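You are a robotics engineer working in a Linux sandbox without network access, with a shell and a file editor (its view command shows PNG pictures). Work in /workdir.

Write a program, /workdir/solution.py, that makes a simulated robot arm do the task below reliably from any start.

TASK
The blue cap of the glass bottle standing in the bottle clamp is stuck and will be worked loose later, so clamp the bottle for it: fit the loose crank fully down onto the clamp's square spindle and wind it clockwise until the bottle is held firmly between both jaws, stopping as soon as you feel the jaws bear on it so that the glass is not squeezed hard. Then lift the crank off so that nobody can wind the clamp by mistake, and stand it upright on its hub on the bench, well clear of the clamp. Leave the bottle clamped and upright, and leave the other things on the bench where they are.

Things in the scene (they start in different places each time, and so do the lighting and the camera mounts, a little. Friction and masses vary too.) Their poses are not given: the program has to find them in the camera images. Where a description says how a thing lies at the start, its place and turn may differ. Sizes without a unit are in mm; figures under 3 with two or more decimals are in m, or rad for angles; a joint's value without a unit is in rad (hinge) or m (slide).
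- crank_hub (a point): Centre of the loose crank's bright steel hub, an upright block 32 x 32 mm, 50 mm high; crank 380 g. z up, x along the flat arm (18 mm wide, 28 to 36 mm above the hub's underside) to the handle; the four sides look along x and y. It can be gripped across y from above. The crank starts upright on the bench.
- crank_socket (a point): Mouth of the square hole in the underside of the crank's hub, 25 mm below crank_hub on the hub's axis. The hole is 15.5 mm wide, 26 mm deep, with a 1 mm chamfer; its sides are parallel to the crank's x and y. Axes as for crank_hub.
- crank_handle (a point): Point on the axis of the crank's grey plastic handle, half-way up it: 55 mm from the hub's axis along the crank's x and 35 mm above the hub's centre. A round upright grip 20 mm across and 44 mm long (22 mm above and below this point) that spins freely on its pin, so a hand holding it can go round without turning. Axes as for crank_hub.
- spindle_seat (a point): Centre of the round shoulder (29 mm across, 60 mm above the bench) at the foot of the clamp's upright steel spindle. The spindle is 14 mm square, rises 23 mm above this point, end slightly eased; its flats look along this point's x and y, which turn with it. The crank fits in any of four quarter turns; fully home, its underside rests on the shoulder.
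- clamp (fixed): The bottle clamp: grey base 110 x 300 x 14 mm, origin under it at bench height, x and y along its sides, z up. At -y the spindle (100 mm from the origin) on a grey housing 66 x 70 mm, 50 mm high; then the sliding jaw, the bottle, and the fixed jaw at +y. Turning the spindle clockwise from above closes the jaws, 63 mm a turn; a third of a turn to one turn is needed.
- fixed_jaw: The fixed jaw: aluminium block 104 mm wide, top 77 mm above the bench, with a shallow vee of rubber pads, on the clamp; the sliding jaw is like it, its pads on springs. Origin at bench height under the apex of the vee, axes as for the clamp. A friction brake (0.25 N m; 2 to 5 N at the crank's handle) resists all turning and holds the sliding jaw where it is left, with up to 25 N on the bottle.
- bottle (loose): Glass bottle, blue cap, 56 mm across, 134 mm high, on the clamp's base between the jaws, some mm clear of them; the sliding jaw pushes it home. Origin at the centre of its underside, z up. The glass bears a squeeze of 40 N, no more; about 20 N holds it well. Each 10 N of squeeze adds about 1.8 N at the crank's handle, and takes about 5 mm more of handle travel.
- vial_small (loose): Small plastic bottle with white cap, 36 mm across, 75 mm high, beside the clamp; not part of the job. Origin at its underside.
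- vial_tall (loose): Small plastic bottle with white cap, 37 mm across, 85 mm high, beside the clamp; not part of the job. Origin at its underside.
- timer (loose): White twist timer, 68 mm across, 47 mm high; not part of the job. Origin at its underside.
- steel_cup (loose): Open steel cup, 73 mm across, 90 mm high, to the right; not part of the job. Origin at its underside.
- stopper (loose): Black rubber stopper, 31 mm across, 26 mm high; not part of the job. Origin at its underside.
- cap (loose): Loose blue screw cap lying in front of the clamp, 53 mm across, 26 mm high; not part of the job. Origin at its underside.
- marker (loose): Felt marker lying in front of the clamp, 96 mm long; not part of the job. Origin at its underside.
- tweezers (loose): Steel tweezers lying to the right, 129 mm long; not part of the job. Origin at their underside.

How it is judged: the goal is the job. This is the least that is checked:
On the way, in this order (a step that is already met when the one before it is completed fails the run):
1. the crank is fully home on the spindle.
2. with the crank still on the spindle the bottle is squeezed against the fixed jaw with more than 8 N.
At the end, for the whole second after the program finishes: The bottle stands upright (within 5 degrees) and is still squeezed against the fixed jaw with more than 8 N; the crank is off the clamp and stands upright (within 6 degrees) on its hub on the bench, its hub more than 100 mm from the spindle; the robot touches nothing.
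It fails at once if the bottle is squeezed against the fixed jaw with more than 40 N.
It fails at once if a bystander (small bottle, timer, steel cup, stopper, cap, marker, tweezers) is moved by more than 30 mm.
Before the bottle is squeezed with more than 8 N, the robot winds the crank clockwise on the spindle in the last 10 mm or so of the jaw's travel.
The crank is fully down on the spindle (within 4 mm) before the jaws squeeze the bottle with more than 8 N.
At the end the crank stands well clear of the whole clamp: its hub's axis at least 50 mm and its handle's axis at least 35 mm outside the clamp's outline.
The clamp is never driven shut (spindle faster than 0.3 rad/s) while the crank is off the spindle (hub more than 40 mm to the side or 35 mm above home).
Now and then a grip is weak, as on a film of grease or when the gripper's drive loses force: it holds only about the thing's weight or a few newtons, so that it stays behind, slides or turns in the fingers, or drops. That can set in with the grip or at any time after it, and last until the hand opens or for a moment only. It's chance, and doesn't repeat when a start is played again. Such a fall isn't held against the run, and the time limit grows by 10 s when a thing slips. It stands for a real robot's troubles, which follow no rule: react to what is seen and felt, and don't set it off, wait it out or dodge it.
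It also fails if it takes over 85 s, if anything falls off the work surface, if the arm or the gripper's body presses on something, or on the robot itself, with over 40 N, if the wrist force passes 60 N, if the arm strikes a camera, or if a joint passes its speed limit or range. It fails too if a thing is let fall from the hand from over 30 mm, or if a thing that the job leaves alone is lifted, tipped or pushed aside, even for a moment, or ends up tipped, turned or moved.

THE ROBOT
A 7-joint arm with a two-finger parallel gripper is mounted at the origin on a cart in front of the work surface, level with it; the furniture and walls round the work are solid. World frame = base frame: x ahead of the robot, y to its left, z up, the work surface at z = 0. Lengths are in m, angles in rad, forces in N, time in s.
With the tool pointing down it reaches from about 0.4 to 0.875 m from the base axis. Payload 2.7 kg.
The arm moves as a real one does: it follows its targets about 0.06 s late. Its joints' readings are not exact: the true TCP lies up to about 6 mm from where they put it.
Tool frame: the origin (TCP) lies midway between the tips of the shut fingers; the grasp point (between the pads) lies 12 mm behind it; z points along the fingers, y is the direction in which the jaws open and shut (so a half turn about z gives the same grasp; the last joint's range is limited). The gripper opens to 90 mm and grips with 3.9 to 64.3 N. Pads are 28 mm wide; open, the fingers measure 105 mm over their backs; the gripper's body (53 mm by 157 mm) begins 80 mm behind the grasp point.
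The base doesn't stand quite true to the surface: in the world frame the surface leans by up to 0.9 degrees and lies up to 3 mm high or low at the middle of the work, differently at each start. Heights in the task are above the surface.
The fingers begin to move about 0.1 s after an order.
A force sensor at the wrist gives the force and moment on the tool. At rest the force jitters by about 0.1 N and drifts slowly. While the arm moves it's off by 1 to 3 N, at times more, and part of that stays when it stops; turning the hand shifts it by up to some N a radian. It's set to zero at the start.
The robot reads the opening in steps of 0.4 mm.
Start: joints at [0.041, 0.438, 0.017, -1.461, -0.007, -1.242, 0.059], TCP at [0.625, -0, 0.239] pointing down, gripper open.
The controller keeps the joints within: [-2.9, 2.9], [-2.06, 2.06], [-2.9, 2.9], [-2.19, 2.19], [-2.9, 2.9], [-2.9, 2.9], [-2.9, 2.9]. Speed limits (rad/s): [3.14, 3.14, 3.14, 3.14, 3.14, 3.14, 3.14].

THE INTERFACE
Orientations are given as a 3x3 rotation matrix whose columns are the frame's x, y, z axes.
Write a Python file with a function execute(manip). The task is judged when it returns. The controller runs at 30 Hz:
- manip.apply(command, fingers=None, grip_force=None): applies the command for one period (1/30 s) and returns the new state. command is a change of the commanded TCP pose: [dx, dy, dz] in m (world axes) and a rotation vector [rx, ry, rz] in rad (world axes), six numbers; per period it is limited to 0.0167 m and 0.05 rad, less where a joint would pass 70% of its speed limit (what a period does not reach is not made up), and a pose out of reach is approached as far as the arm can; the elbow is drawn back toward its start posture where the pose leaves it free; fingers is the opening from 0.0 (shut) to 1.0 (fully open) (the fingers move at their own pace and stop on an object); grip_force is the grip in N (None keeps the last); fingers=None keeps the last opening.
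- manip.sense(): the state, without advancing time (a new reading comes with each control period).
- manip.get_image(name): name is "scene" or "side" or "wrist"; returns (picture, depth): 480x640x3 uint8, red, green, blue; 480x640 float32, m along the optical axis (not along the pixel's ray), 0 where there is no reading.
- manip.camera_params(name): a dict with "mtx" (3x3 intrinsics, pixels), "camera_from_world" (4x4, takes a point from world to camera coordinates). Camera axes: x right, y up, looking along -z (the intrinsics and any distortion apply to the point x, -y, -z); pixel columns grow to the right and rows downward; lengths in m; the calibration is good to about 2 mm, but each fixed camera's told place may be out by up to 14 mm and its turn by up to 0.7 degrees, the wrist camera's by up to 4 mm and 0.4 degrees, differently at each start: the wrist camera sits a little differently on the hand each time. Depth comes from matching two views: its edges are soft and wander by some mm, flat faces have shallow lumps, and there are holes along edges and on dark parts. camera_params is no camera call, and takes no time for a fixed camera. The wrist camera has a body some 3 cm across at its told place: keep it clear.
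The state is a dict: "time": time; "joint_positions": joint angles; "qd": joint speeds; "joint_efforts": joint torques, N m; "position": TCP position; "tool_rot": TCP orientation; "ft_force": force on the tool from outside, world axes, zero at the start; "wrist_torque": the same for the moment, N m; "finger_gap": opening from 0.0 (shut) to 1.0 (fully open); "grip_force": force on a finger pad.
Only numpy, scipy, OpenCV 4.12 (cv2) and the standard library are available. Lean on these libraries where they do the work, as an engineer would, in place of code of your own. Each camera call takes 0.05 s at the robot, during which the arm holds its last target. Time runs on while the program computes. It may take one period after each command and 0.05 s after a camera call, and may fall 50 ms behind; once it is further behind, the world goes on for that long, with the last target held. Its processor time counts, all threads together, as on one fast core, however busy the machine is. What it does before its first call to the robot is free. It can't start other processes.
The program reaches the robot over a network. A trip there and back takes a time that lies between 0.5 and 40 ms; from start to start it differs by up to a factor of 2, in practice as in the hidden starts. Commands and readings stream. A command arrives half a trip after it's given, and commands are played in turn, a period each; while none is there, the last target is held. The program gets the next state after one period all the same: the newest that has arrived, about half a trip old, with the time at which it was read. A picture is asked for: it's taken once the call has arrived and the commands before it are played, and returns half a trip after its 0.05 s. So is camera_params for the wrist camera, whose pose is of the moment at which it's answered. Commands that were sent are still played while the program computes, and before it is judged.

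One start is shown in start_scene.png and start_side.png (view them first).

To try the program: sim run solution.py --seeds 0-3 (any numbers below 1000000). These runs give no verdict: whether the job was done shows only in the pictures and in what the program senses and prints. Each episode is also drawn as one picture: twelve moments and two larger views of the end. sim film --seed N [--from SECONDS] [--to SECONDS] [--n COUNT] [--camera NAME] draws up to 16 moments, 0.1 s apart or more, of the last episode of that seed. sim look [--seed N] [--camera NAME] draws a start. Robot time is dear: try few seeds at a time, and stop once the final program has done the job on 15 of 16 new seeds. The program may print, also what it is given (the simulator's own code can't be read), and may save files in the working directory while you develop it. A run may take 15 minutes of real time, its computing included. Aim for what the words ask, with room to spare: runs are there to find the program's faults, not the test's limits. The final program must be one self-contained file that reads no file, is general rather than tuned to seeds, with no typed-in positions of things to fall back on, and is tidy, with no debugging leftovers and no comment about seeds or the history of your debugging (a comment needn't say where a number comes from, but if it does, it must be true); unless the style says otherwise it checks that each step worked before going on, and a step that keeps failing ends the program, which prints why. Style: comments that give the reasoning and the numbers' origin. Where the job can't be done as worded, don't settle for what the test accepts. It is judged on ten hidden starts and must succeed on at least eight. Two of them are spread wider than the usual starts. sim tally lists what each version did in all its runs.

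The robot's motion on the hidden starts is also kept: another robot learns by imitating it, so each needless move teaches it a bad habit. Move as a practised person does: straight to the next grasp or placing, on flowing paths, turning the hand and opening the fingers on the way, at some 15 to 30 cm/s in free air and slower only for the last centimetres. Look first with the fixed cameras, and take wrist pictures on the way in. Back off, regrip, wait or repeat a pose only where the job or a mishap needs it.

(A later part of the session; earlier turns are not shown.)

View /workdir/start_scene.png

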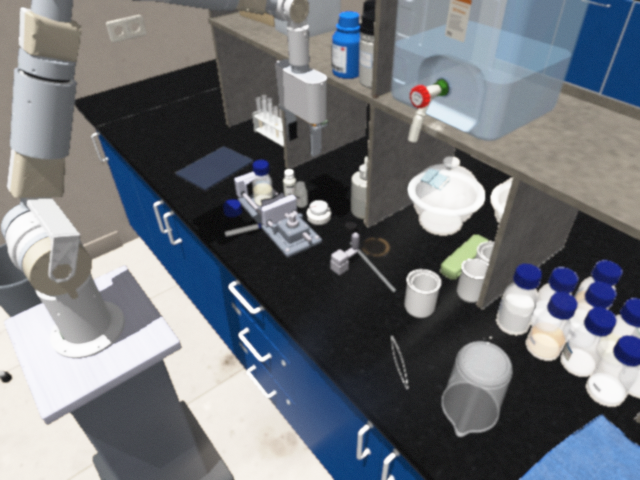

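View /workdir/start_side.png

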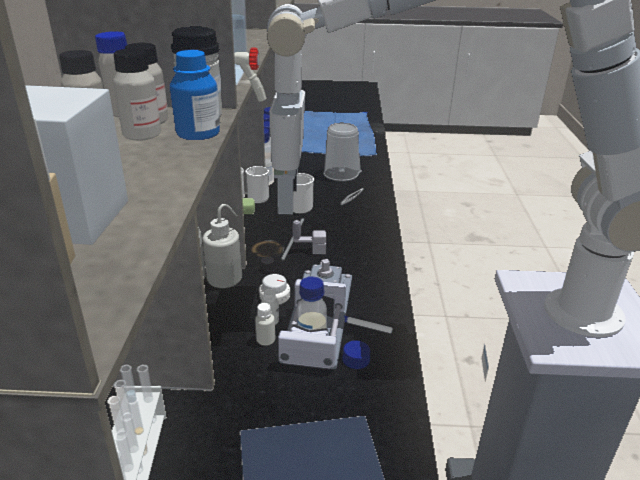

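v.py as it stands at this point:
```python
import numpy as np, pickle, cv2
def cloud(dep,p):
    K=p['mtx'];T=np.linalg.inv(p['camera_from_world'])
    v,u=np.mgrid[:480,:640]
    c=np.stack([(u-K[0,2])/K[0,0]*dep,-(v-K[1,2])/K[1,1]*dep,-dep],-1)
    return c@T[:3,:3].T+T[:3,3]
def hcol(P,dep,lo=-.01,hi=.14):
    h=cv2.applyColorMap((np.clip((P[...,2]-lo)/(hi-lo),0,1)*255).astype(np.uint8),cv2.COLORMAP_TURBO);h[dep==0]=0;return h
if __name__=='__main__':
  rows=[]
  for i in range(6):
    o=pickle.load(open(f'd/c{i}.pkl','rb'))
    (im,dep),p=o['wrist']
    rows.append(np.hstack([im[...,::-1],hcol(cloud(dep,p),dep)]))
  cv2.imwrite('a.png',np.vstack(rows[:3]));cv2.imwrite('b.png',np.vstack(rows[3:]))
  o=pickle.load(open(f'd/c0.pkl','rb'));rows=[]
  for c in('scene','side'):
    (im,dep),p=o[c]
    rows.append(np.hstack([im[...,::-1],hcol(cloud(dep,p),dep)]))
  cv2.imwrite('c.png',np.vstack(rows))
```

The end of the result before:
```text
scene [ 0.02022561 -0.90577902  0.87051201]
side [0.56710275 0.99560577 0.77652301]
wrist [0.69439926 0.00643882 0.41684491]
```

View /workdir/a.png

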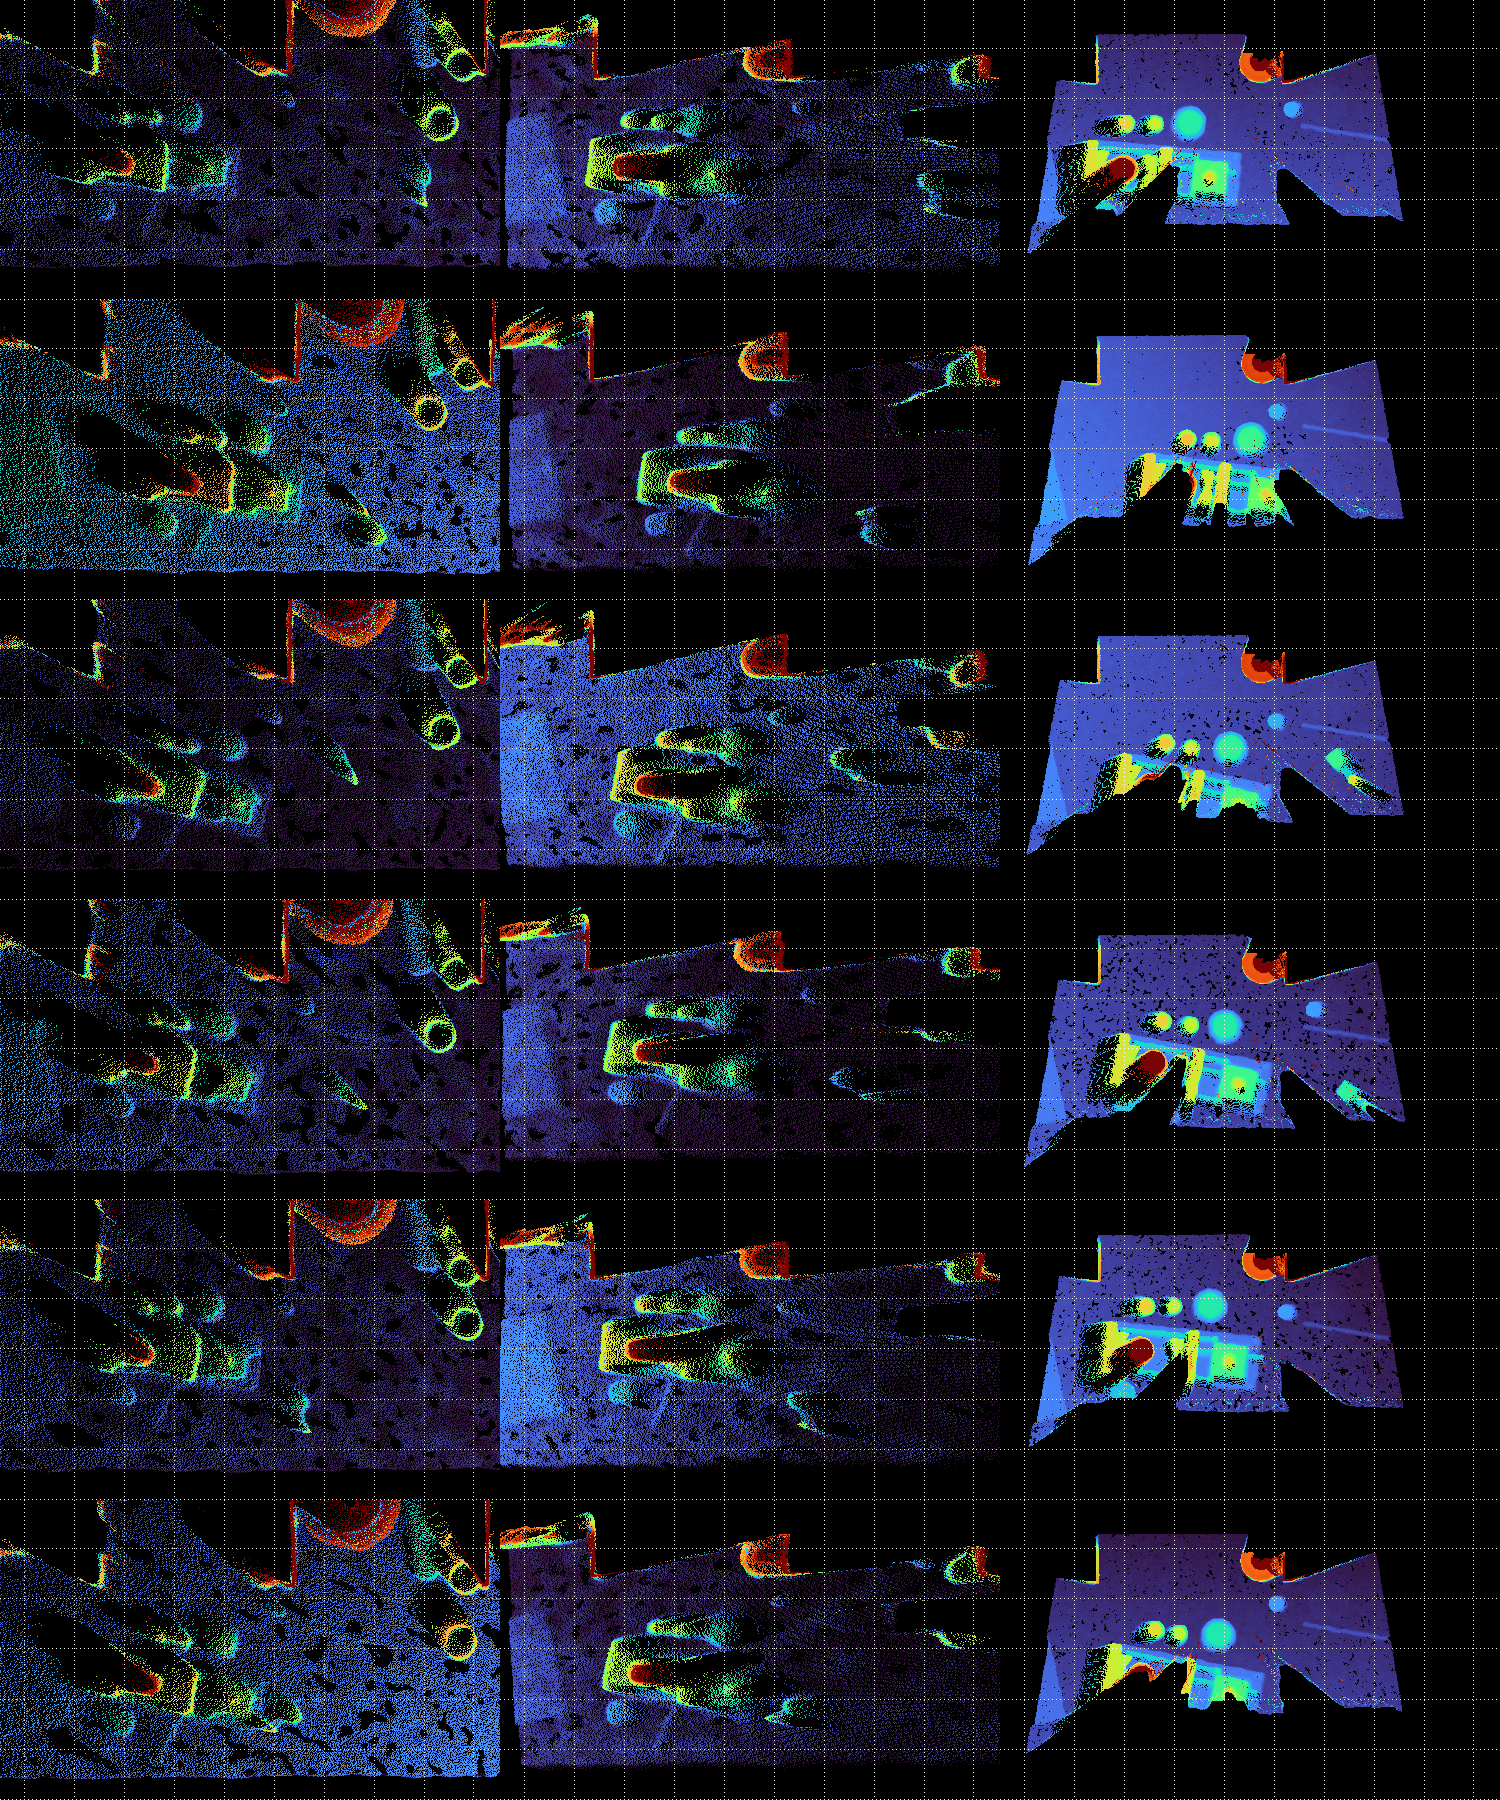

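```bash
cd /workdir; cat > cap.py <<'E'
import numpy as np, pickle, time, os
def execute(m):
    out={'s':m.sense()}
    for c in ('scene','side','wrist'):
        out[c]=(m.get_image(c),m.camera_params(c))
    n=time.time_ns()%10**12
    pickle.dump(out,open('/workdir/d/c%d.pkl'%n,'wb'))
    print(n)
E
sim run cap.py --seeds 6-29 | grep -v peaks | tr '\n' ' '; ls d | wc -l
cat > v3.py <<'E'
from v import *
import glob
T=[]
for f in sorted(glob.glob('d/c*.pkl')):
    o=pickle.load(open(f,'rb'));(im,dep),p=o['scene'];T.append(im[130:400,170:470,::-1])
cv2.imwrite('a.png',np.vstack([np.hstack(T[i:i+6]) for i in range(0,30,6)]))
E
python3 v3.py
```

View /workdir/a.png

```text
seed 6: ran (1.47 s)   printed:     179692154072 seed 7: ran (1.47 s)   printed:     180385566024 seed 8: ran (1.47 s)   printed:     183517308563 seed 9: ran (1.47 s)   printed:     183398729753 seed 10: ran (1.47 s)   printed:     189667097960 seed 11: ran (1.47 s)   printed:     192210784513 seed 12: ran (1.47 s)   printed:     196362383566 seed 13: ran (1.47 s)   printed:     197451016509 seed 14: ran (1.47 s)   printed:     201961065528 seed 15: ran (1.47 s)   printed:     208993682111 seed 16: ran (1.47 s)   printed:     209457014215 seed 17: ran (1.47 s)   printed:     209657197305 seed 18: ran (1.47 s)   printed:     215723751437 seed 19: ran (1.47 s)   printed:     222816793369 seed 20: ran (1.47 s)   printed:     220297570847 seed 21: ran (1.47 s)   printed:     219321058873 seed 22: ran (1.47 s)   printed:     227248540217 seed 23: ran (1.47 s)   printed:     229960934351 seed 24: ran (1.47 s)   printed:     231191798149 seed 25: ran (1.47 s)   printed:     235906991967 seed 26: ran (1.47 s)   printed:     239141085053 seed 27: ran (1.47 s)   printed:     241776366889 seed 28: ran (1.47 s)   printed:     243106766911 seed 29: ran (1.47 s)   printed:     247011072418 24 run 30
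```

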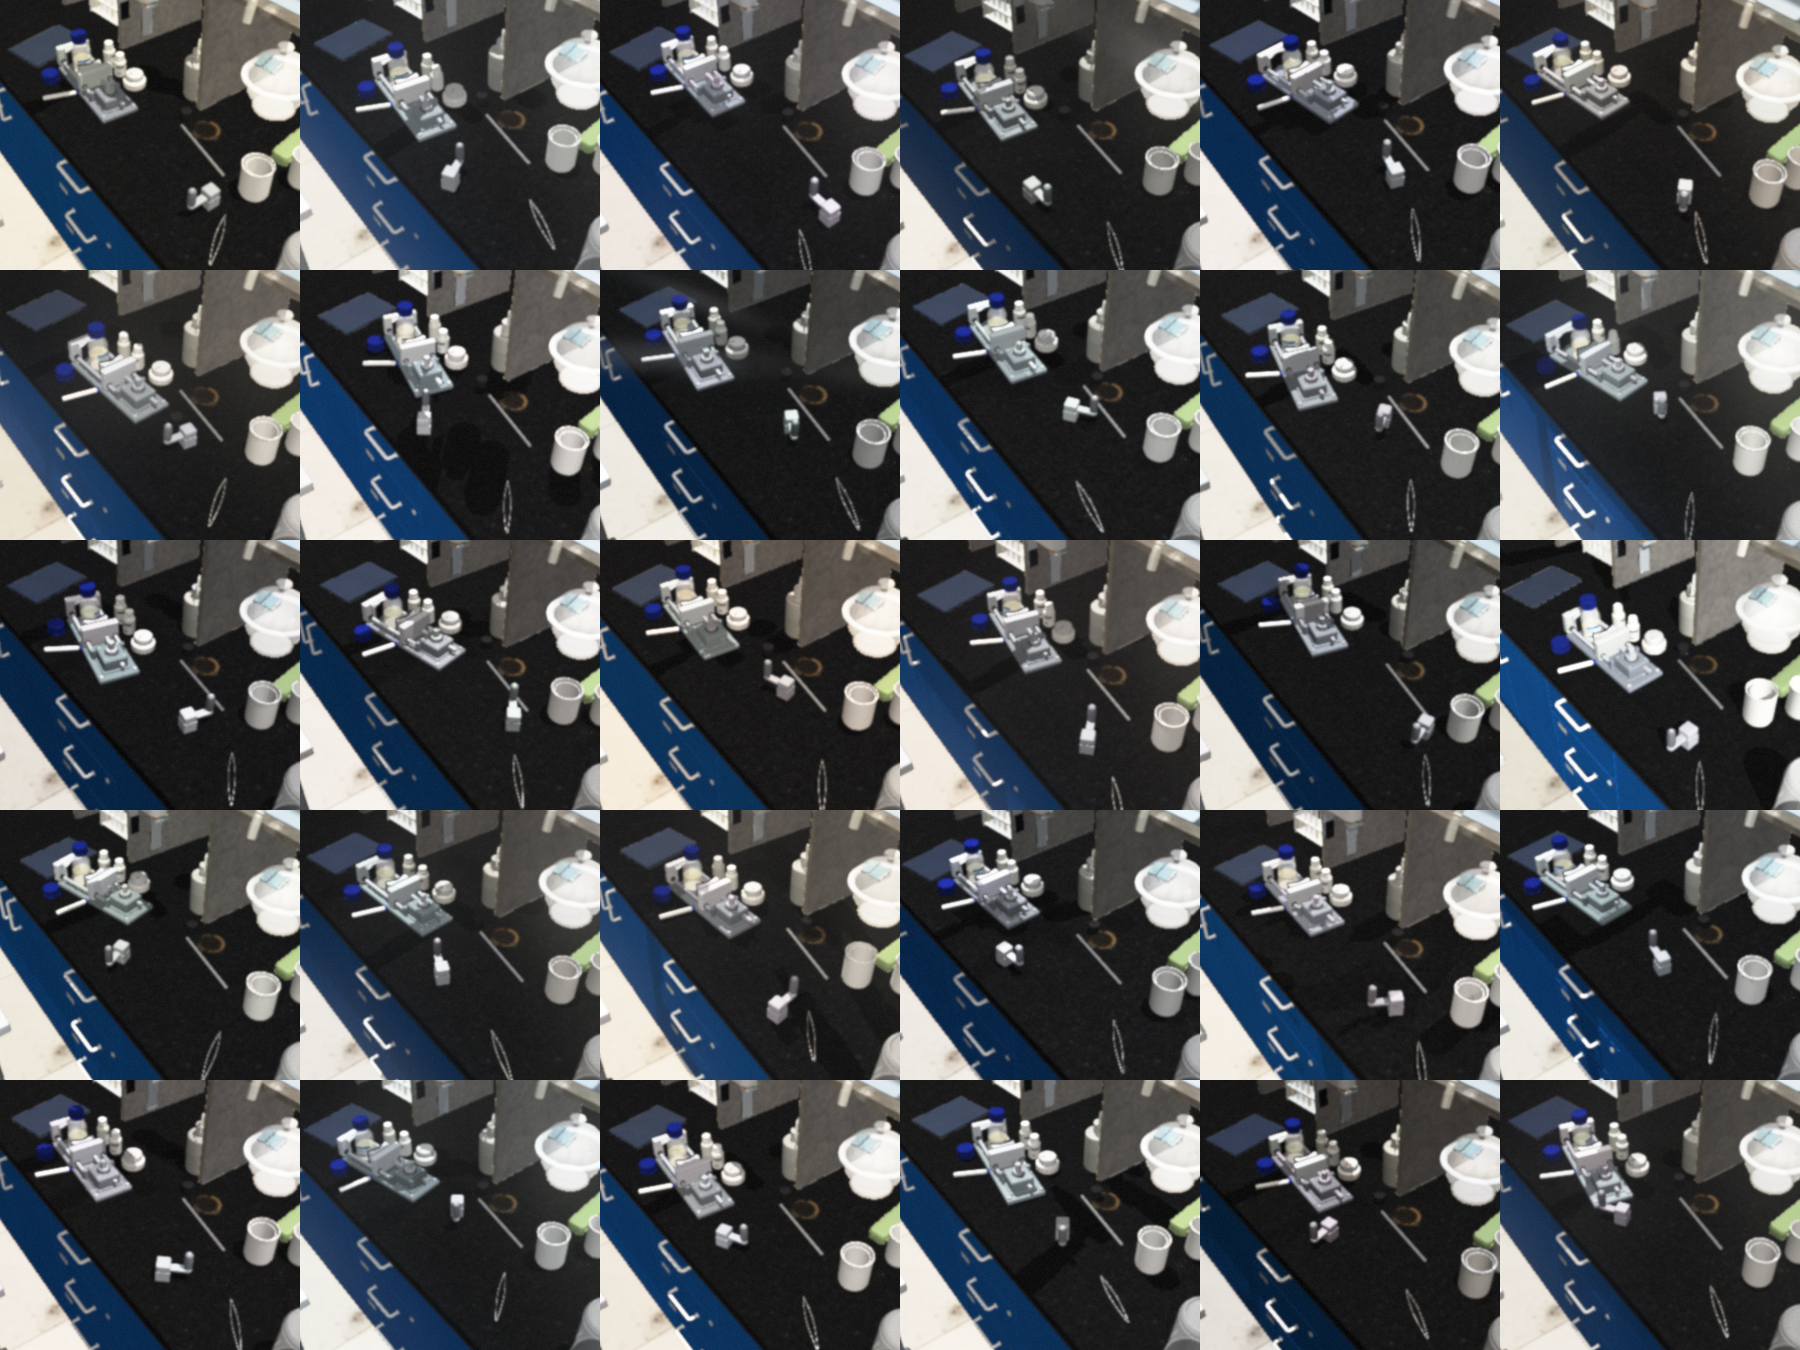

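```bash
cd /workdir; cat > v4.py <<'E'
from v import *
import glob
o=pickle.load(open('d/c4.pkl','rb'))
# lowest overhead obstacle map
res=.004;M=np.full((150,300),9.)
for c in('scene','side'):
    (im,dep),p=o[c];P=cloud(dep,p)[dep>0];P=P[(P[:,2]>.2)&(P[:,2]<.8)]
    i=((1-P[:,0])/res).astype(int);j=((.5-P[:,1])/res).astype(int);k=(i>=0)&(i<150)&(j>=0)&(j<300)
    np.minimum.at(M,(i[k],j[k]),P[k,2])
h=cv2.applyColorMap((np.clip((M-.2)/.6,0,1)*255).astype(np.uint8),cv2.COLORMAP_TURBO);h[M==9]=0
h=cv2.resize(h,None,fx=4,fy=4,interpolation=0);h[::100,::4]=255;h[::4,::100]=255
(im,dep),p=o['wrist'];P=cloud(dep,p)
g=cv2.resize(im[170:350,40:440,::-1],None,fx=3,fy=3,interpolation=cv2.INTER_CUBIC)
cv2.imwrite('a.png',np.vstack([h,g]))
for n,(u,v) in dict(spindle=(342,268),fixed=(72,245),slide=(262,265),cap=(110,280),pad=(232,245),rack=(400,256),base=(390,225),rod=(200,204),housing=(370,245),blk=(312,222)).items(): print(n,P[v,u].round(4))
E
python3 v4.py
```

View /workdir/a.png

```text
spindle [ 0.5855 -0.0071  0.0692]
fixed [0.6099 0.231  0.0786]
slide [0.5901 0.0652 0.0748]
cap [0.6005 0.1632 0.1454]
pad [0.6079 0.0919 0.0715]
rack [ 0.5863 -0.067   0.0317]
base [ 0.6145 -0.0587  0.0131]
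rod [0.6382 0.1331 0.0242]
housing [ 0.6015 -0.0348  0.0467]
blk [0.623  0.0211 0.0409]
```

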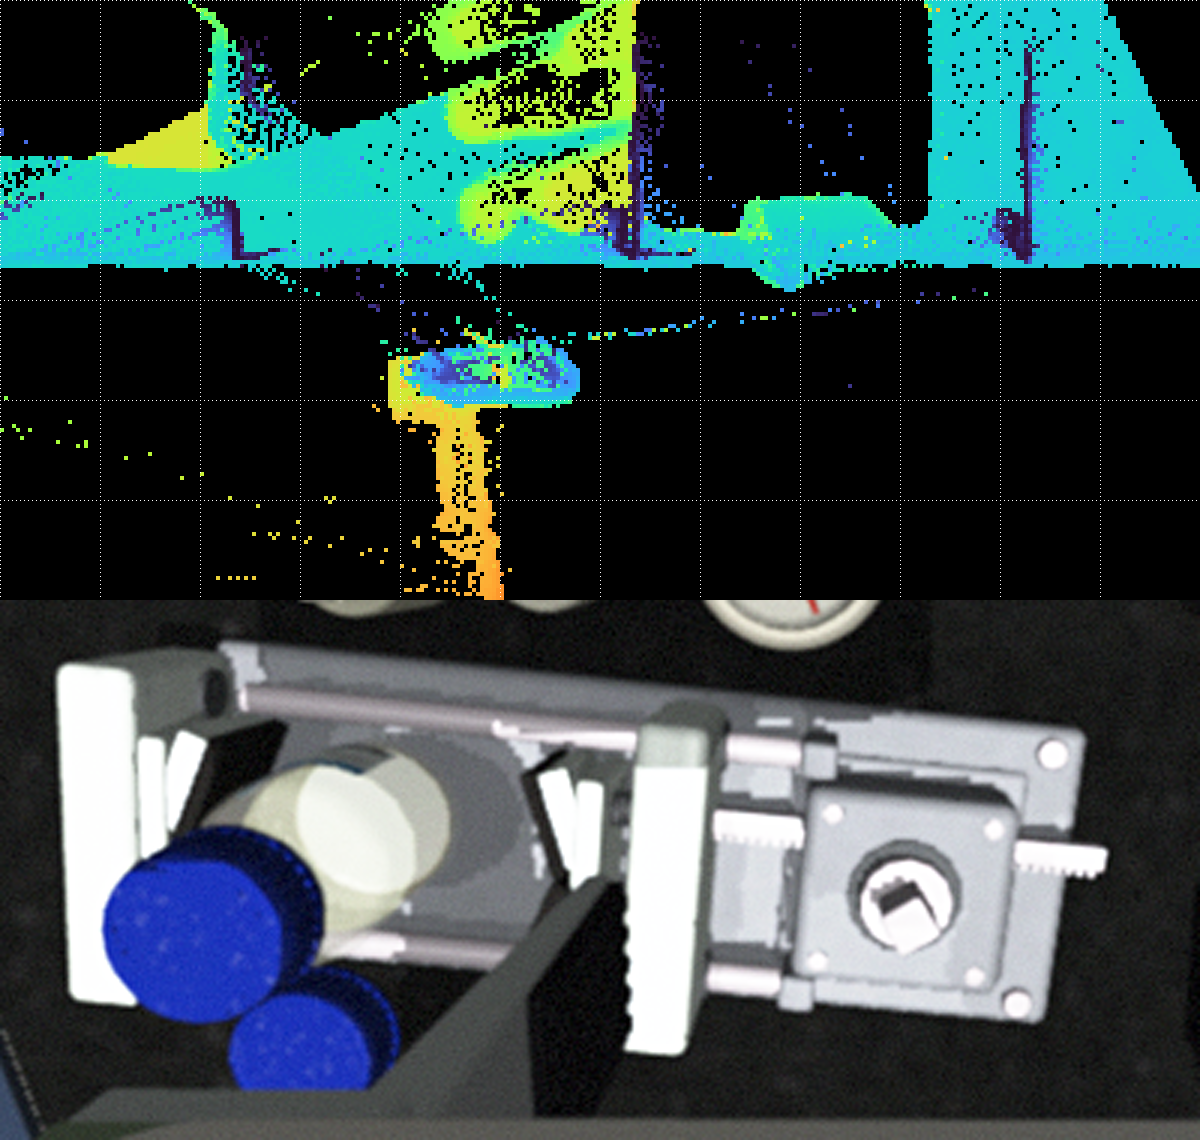

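```bash
cd /workdir; cat > per.py <<'E'
import numpy as np, cv2
from scipy.spatial.transform import Rotation
cv2.setNumThreads(1)
def rot_z(a):
    c,s=np.cos(a),np.sin(a); return np.array([[c,-s,0],[s,c,0],[0,0,1.]])
def box(x,y,wx,wy,z0,z1): return ('box',np.array([x-wx/2,y-wy/2,z0],np.float32)/1000,np.array([x+wx/2,y+wy/2,z1],np.float32)/1000)
def cyl(x,y,d,z0,z1): return ('cyl',)+box(x,y,d,d,z0,z1)[1:]
CRANK=[box(0,0,32,32,0,50),box(36,0,56,18,28,36),cyl(55,0,20,38,82)]
CLAMP=[box(0,100,110,300,0,14),box(0,0,66,70,0,50),cyl(0,0,29,0,60),cyl(0,0,16,0,83),box(0,238,104,22,0,77),cyl(0,172,56,0,105),cyl(0,172,48,0,148),box(0,80,104,18,0,77)]
def cast(model,o,d):
    o=o.astype(np.float32);d=d.astype(np.float32);inv=1/np.where(np.abs(d)<1e-9,1e-9,d)
    best=np.full(d.shape[1:],np.inf,np.float32)
    for kind,lo,hi in model:
        t0=t1=None
        for k in ((0,1,2) if kind=='box' else (2,)):
            a,b=(lo[k]-o[k])*inv[k],(hi[k]-o[k])*inv[k]
            n,f=np.minimum(a,b),np.maximum(a,b)
            t0,t1=(n,f) if t0 is None else (np.maximum(t0,n),np.minimum(t1,f))
        if kind=='cyl':
            c=o[:2]-(lo[:2]+hi[:2])/2;A=d[0]**2+d[1]**2+1e-12;B=c[0]*d[0]+c[1]*d[1]
            disc=B*B-A*(c@c-((hi[0]-lo[0])/2)**2);r=np.sqrt(np.maximum(disc,0))
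            t0=np.maximum(t0,(-B-r)/A);t1=np.where(disc>0,np.minimum(t1,(-B+r)/A),-1)
        best=np.where((t0<t1)&(t0<best),t0,best)
    return best
class View:
    def __init__(s,im,dep,p):
        s.im,s.dep,s.K=im,dep,p['mtx'];T=np.linalg.inv(p['camera_from_world'])
        s.R=T[:3,:3]*[1,-1,-1];s.o=T[:3,3].copy()
        v,u=np.mgrid[2:480:6,2:640:6];P=s.lift(u,v,dep[v,u]);k=(dep[v,u]>0)&(im[v,u].max(-1)<70)&(abs(P[...,2])<.04)&(P[...,0]>.38)&(P[...,0]<.75)&(abs(P[...,1])<.5)
        P=P[k];A=np.c_[P[:,:2],np.ones(len(P))];c=np.array([0,0,np.median(P[:,2])])
        for tol in(.015,.008,.005):
            k=abs(P[:,2]-A@c)<tol;c=np.linalg.lstsq(A[k],P[k,2],rcond=None)[0]
        s.plane=c
    def rays(s,u,v): return np.stack([(u-s.K[0,2])/s.K[0,0],(v-s.K[1,2])/s.K[1,1],np.ones(np.shape(u))],-1)@s.R.T
    def lift(s,u,v,d): return s.o+s.rays(u,v)*d[...,None]
    def project(s,P):
        c=(P-s.o)@s.R;return c[...,:2]/c[...,2:]*s.K[0,0]+s.K[:2,2],c[...,2]
    def bench(s,x,y): return s.plane[0]*x+s.plane[1]*y+s.plane[2]
    def grid(s,xs,ys,h):
        X,Y=np.meshgrid(xs,ys,indexing='ij');return np.stack([X,Y,s.bench(X,Y)+h],-1)
    def heights(s,G):
        uv,z=s.project(G);uv=uv.astype(np.float32)
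        d=cv2.remap(s.dep,uv,None,cv2.INTER_NEAREST)
        P=s.o+(G-s.o)*(d/z)[...,None]
        h=(P[...,2]-s.bench(P[...,0],P[...,1])).astype(np.float32)
        b=cv2.remap(s.im,uv,None,cv2.INTER_LINEAR).max(-1)
        return h,d>0,b
def template(view,model,xy,yaw,half,res,level):
    n=int(round(half/res));t=np.arange(-n,n+1)*res
    G=view.grid(xy[0]+t,xy[1]+t,level);c=np.r_[xy,view.bench(*xy)];R=rot_z(yaw)
    d=np.moveaxis((G-view.o)@R,-1,0);o=(view.o-c)@R
    t=cast(model,o,d);hit=np.isfinite(t)
    return np.where(hit,o[2]+d[2]*np.where(hit,t,0),0).astype(np.float32),hit
def search(view,model,xy,span,yaws,half,res,level,rim,top,avoid=None):
    n=int(round(half/res));m=np.round(np.array(span)/res).astype(int)
    xs=xy[0]+np.arange(-n-m[0],n+m[0]+1)*res;ys=xy[1]+np.arange(-n-m[1],n+m[1]+1)*res
    h,ok,b=view.heights(view.grid(xs,ys,level))
    w=(ok&(h<top)).astype(np.float32);h=np.clip(h,0,top)*w
    r=int(round(rim/res));ker=cv2.getStructuringElement(cv2.MORPH_ELLIPSE,(2*r+1,)*2)
    cor=lambda a,b:cv2.matchTemplate(a,b,cv2.TM_CCORR)
    costs=[]
    for yaw in yaws:
        t,hit=template(view,model,xy,yaw,half,res,level);t=cv2.GaussianBlur(t,(0,0),1.);M=cv2.dilate(hit.astype(np.float32),ker)
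        e=(t*t*M).sum();seen=cor(w,t*t*M)
        costs.append((cor(h*h,M)-2*cor(h,t*M)+seen+.3*(e-seen))/e)
    C=np.array(costs);X,Y=np.meshgrid(xs[n:-n],ys[n:-n],indexing='ij')
    if avoid is not None: C[:,avoid(X,Y)]=9
    return C,X,Y
def best(C,X,Y,yaws):
    k,i,j=np.unravel_index(C.argmin(),C.shape);return np.array([X[i,j],Y[i,j]]),yaws[k],C[k,i,j]
E
cat > t1.py <<'E'
from per import *
import pickle,glob,time
T=[];res={}
def draw(im,v,model,xy,yaw,col):
    for _,lo,hi in model:
        P=np.array([[lo[0],lo[1],hi[2]],[hi[0],lo[1],hi[2]],[hi[0],hi[1],hi[2]],[lo[0],hi[1],hi[2]]])@rot_z(yaw).T+np.r_[xy,v.bench(*xy)]
        cv2.polylines(im,[(v.project(P)[0]*16).astype(np.int32)],True,col,1,cv2.LINE_AA,4)
for f in sorted(glob.glob('d/c*.pkl')):
    o=pickle.load(open(f,'rb'));(im,dep),p=o['scene'];t0=time.time();v=View(im,dep,p)
    yaws=np.radians(np.arange(-36,37,6.))
    c=best(*search(v,CLAMP,np.array([.55,0]),(.15,.2),yaws,.3,.008,.04,.016,.2),yaws)
    t1=time.time()
    def av(X,Y):
        q=(np.stack([X,Y],-1)-c[0])@rot_z(c[1])[:2,:2];return (abs(q[...,0])<.06)&(abs(q[...,1]-.1)<.155)
    yaws=np.radians(np.arange(0,360,20.))
    C,X,Y=search(v,CRANK,np.array([.55,-.25]),(.17,.27),yaws,.11,.005,.035,.012,.2,av)
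    k=best(C,X,Y,yaws);C[:,np.hypot(X-k[0][0],Y-k[0][1])<.08]=9;k2=best(C,X,Y,yaws)
    t2=time.time()
    yaws=np.radians(np.arange(0,360,15.))
    k3=best(*search(v,CRANK,k[0],(.05,.05),yaws,.11,.004,.035,.012,.2,av),yaws)
    print(f[2:8],c[0].round(3),np.degrees(c[1]).round(),round(c[2],2),'|',k[0].round(3),np.degrees(k[1]).round(),round(k[2],2),'2nd',k2[0].round(2),round(k2[2],2),'|',k3[0].round(3),np.degrees(k3[1]).round(),round(k3[2],2),np.round([t1-t0,t2-t1,time.time()-t2],3))
    im=im.copy();draw(im,v,CLAMP,c[0],c[1],(255,0,0));draw(im,v,CRANK,k3[0],k3[1],(0,255,0));T.append(im[130:400,170:470,::-1])
cv2.imwrite('a.png',np.vstack([np.hstack(T[i:i+6]) for i in range(0,30,6)]))
E
python3 t1.py
```

View /workdir/a.png

```text
c0.pkl [0.558 0.04 ] -6.0 0.07 | [ 0.55 -0.4 ] 180.0 0.09 2nd [ 0.57 -0.02] 0.36 | [ 0.55  -0.396] 180.0 0.04 [0.33  0.033 0.259]
c1.pkl [ 0.518 -0.096] -6.0 0.08 | [ 0.42 -0.3 ] 20.0 0.11 2nd [ 0.62 -0.04] 0.17 | [ 0.428 -0.308] 30.0 0.05 [0.22  0.03  0.257]
c17969 [0.59  0.064] 0.0 0.11 | [ 0.535 -0.455] 80.0 0.17 2nd [0.6  0.01] 0.33 | [ 0.543 -0.447] 90.0 0.08 [0.219 0.025 0.257]
c18038 [ 0.51  -0.032] -12.0 0.08 | [ 0.41  -0.285] 260.0 0.1 2nd [ 0.64 -0.01] 0.16 | [ 0.406 -0.281] 270.0 0.06 [0.218 0.026 0.257]
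c18339 [ 0.574 -0.008] 6.0 0.13 | [ 0.53  -0.335] 80.0 0.14 2nd [ 0.58 -0.06] 0.36 | [ 0.53  -0.331] 75.0 0.08 [0.225 0.028 0.269]
c18351 [0.558 0.048] 6.0 0.11 | [ 0.52 -0.37] 220.0 0.07 2nd [ 0.58 -0.01] 0.36 | [ 0.52  -0.366] 225.0 0.04 [0.219 0.025 0.258]
c18966 [ 0.534 -0.128] 0.0 0.07 | [ 0.555 -0.305] 180.0 0.09 2nd [ 0.64 -0.07] 0.17 | [ 0.555 -0.313] 165.0 0.09 [0.222 0.025 0.265]
c19221 [ 0.542 -0.016] -12.0 0.07 | [ 0.43 -0.17] 60.0 0.07 2nd [ 0.49 -0.07] 0.16 | [ 0.426 -0.166] 45.0 0.1 [0.223 0.026 0.256]
c19636 [0.518 0.016] -6.0 0.07 | [ 0.575 -0.28 ] 240.0 0.08 2nd [0.62 0.02] 0.37 | [ 0.575 -0.276] 240.0 0.08 [0.215 0.026 0.257]
c19745 [0.55 0.  ] -12.0 0.07 | [ 0.56 -0.23] 300.0 0.06 2nd [0.7  0.02] 0.34 | [ 0.56 -0.23] 300.0 0.06 [0.216 0.026 0.255]
c2.pkl [ 0.486 -0.024] -12.0 0.08 | [ 0.585 -0.225] 220.0 0.07 2nd [0.61 0.  ] 0.15 | [ 0.589 -0.229] 210.0 0.08 [0.216 0.024 0.26 ]
c20196 [0.558 0.008] 6.0 0.12 | [ 0.58 -0.14] 240.0 0.08 2nd [ 0.58 -0.04] 0.41 | [ 0.58  -0.144] 240.0 0.07 [0.219 0.025 0.268]
c20899 [ 0.51  -0.064] -12.0 0.05 | [ 0.515 -0.355] 340.0 0.11 2nd [ 0.63 -0.06] 0.16 | [ 0.515 -0.355] 345.0 0.08 [0.235 0.025 0.271]
c20945 [ 0.574 -0.04 ] 12.0 0.08 | [ 0.56  -0.365] 40.0 0.13 2nd [0.68 0.02] 0.27 | [ 0.564 -0.361] 45.0 0.11 [0.231 0.026 0.268]
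c20965 [0.558 0.048] -6.0 0.07 | [ 0.58 -0.25] 100.0 0.13 2nd [ 0.59 -0.16] 0.26 | [ 0.584 -0.25 ] 105.0 0.11 [0.225 0.025 0.266]
c21572 [ 0.598 -0.024] -12.0 0.08 | [ 0.49 -0.37] 40.0 0.07 2nd [0.7  0.01] 0.18 | [ 0.494 -0.37 ] 45.0 0.07 [0.229 0.027 0.274]
c21932 [0.566 0.024] -12.0 0.06 | [ 0.585 -0.4  ] 200.0 0.12 2nd [0.68 0.02] 0.34 | [ 0.577 -0.396] 210.0 0.08 [0.224 0.029 0.278]
c22029 [ 0.542 -0.136] 6.0 0.08 | [ 0.49  -0.405] 180.0 0.14 2nd [ 0.64 -0.07] 0.15 | [ 0.49  -0.401] 180.0 0.06 [0.263 0.03  0.275]
c22281 [0.582 0.064] 18.0 0.09 | [ 0.455 -0.12 ] 200.0 0.08 2nd [0.6  0.01] 0.39 | [ 0.455 -0.116] 210.0 0.07 [0.239 0.032 0.285]
c22724 [ 0.55  -0.016] 0.0 0.09 | [ 0.45  -0.235] 60.0 0.16 2nd [0.67 0.02] 0.25 | [ 0.454 -0.235] 60.0 0.09 [0.258 0.039 0.285]
c22996 [ 0.542 -0.048] 6.0 0.06 | [ 0.445 -0.375] 0.0 0.12 2nd [0.64 0.02] 0.18 | [ 0.449 -0.383] 15.0 0.05 [0.23  0.035 0.367]
c23119 [0.566 0.048] 0.0 0.09 | [ 0.44 -0.11] 280.0 0.09 2nd [ 0.58 -0.01] 0.35 | [ 0.44  -0.114] 285.0 0.1 [0.307 0.045 0.365]
c23590 [0.566 0.032] -6.0 0.07 | [ 0.53  -0.365] 160.0 0.1 2nd [ 0.58 -0.02] 0.36 | [ 0.526 -0.365] 150.0 0.06 [0.305 0.043 0.373]
c23914 [0.518 0.064] 6.0 0.11 | [ 0.505 -0.235] 80.0 0.11 2nd [ 0.55 -0.15] 0.29 | [ 0.501 -0.235] 75.0 0.08 [0.306 0.042 0.371]
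c24177 [0.526 0.032] -6.0 0.08 | [ 0.46 -0.33] 320.0 0.1 2nd [ 0.54 -0.34] 0.31 | [ 0.464 -0.326] 315.0 0.06 [0.307 0.044 0.35 ]
c24310 [0.55  0.032] 12.0 0.09 | [ 0.585 -0.145] 220.0 0.1 2nd [ 0.5  -0.04] 0.38 | [ 0.581 -0.145] 225.0 0.05 [0.303 0.046 0.404]
c24701 [ 0.526 -0.032] -6.0 0.07 | [ 0.47 -0.19] 300.0 0.08 2nd [ 0.66 -0.01] 0.18 | [ 0.474 -0.19 ] 300.0 0.05 [0.326 0.026 0.257]
c3.pkl [0.542 0.   ] -12.0 0.08 | [ 0.525 -0.235] 220.0 0.11 2nd [0.64 0.02] 0.19 | [ 0.525 -0.235] 225.0 0.07 [0.22  0.027 0.253]
c4.pkl [ 0.574 -0.016] -6.0 0.06 | [ 0.495 -0.155] 180.0 0.1 2nd [0.7  0.02] 0.22 | [ 0.491 -0.151] 195.0 0.07 [0.214 0.024 0.3  ]
c5.pkl [ 0.494 -0.016] -12.0 0.07 | [ 0.465 -0.14 ] 120.0 0.14 2nd [0.61 0.02] 0.17 | [ 0.477 -0.14 ] 135.0 0.14 [0.263 0.028 0.28 ]
```

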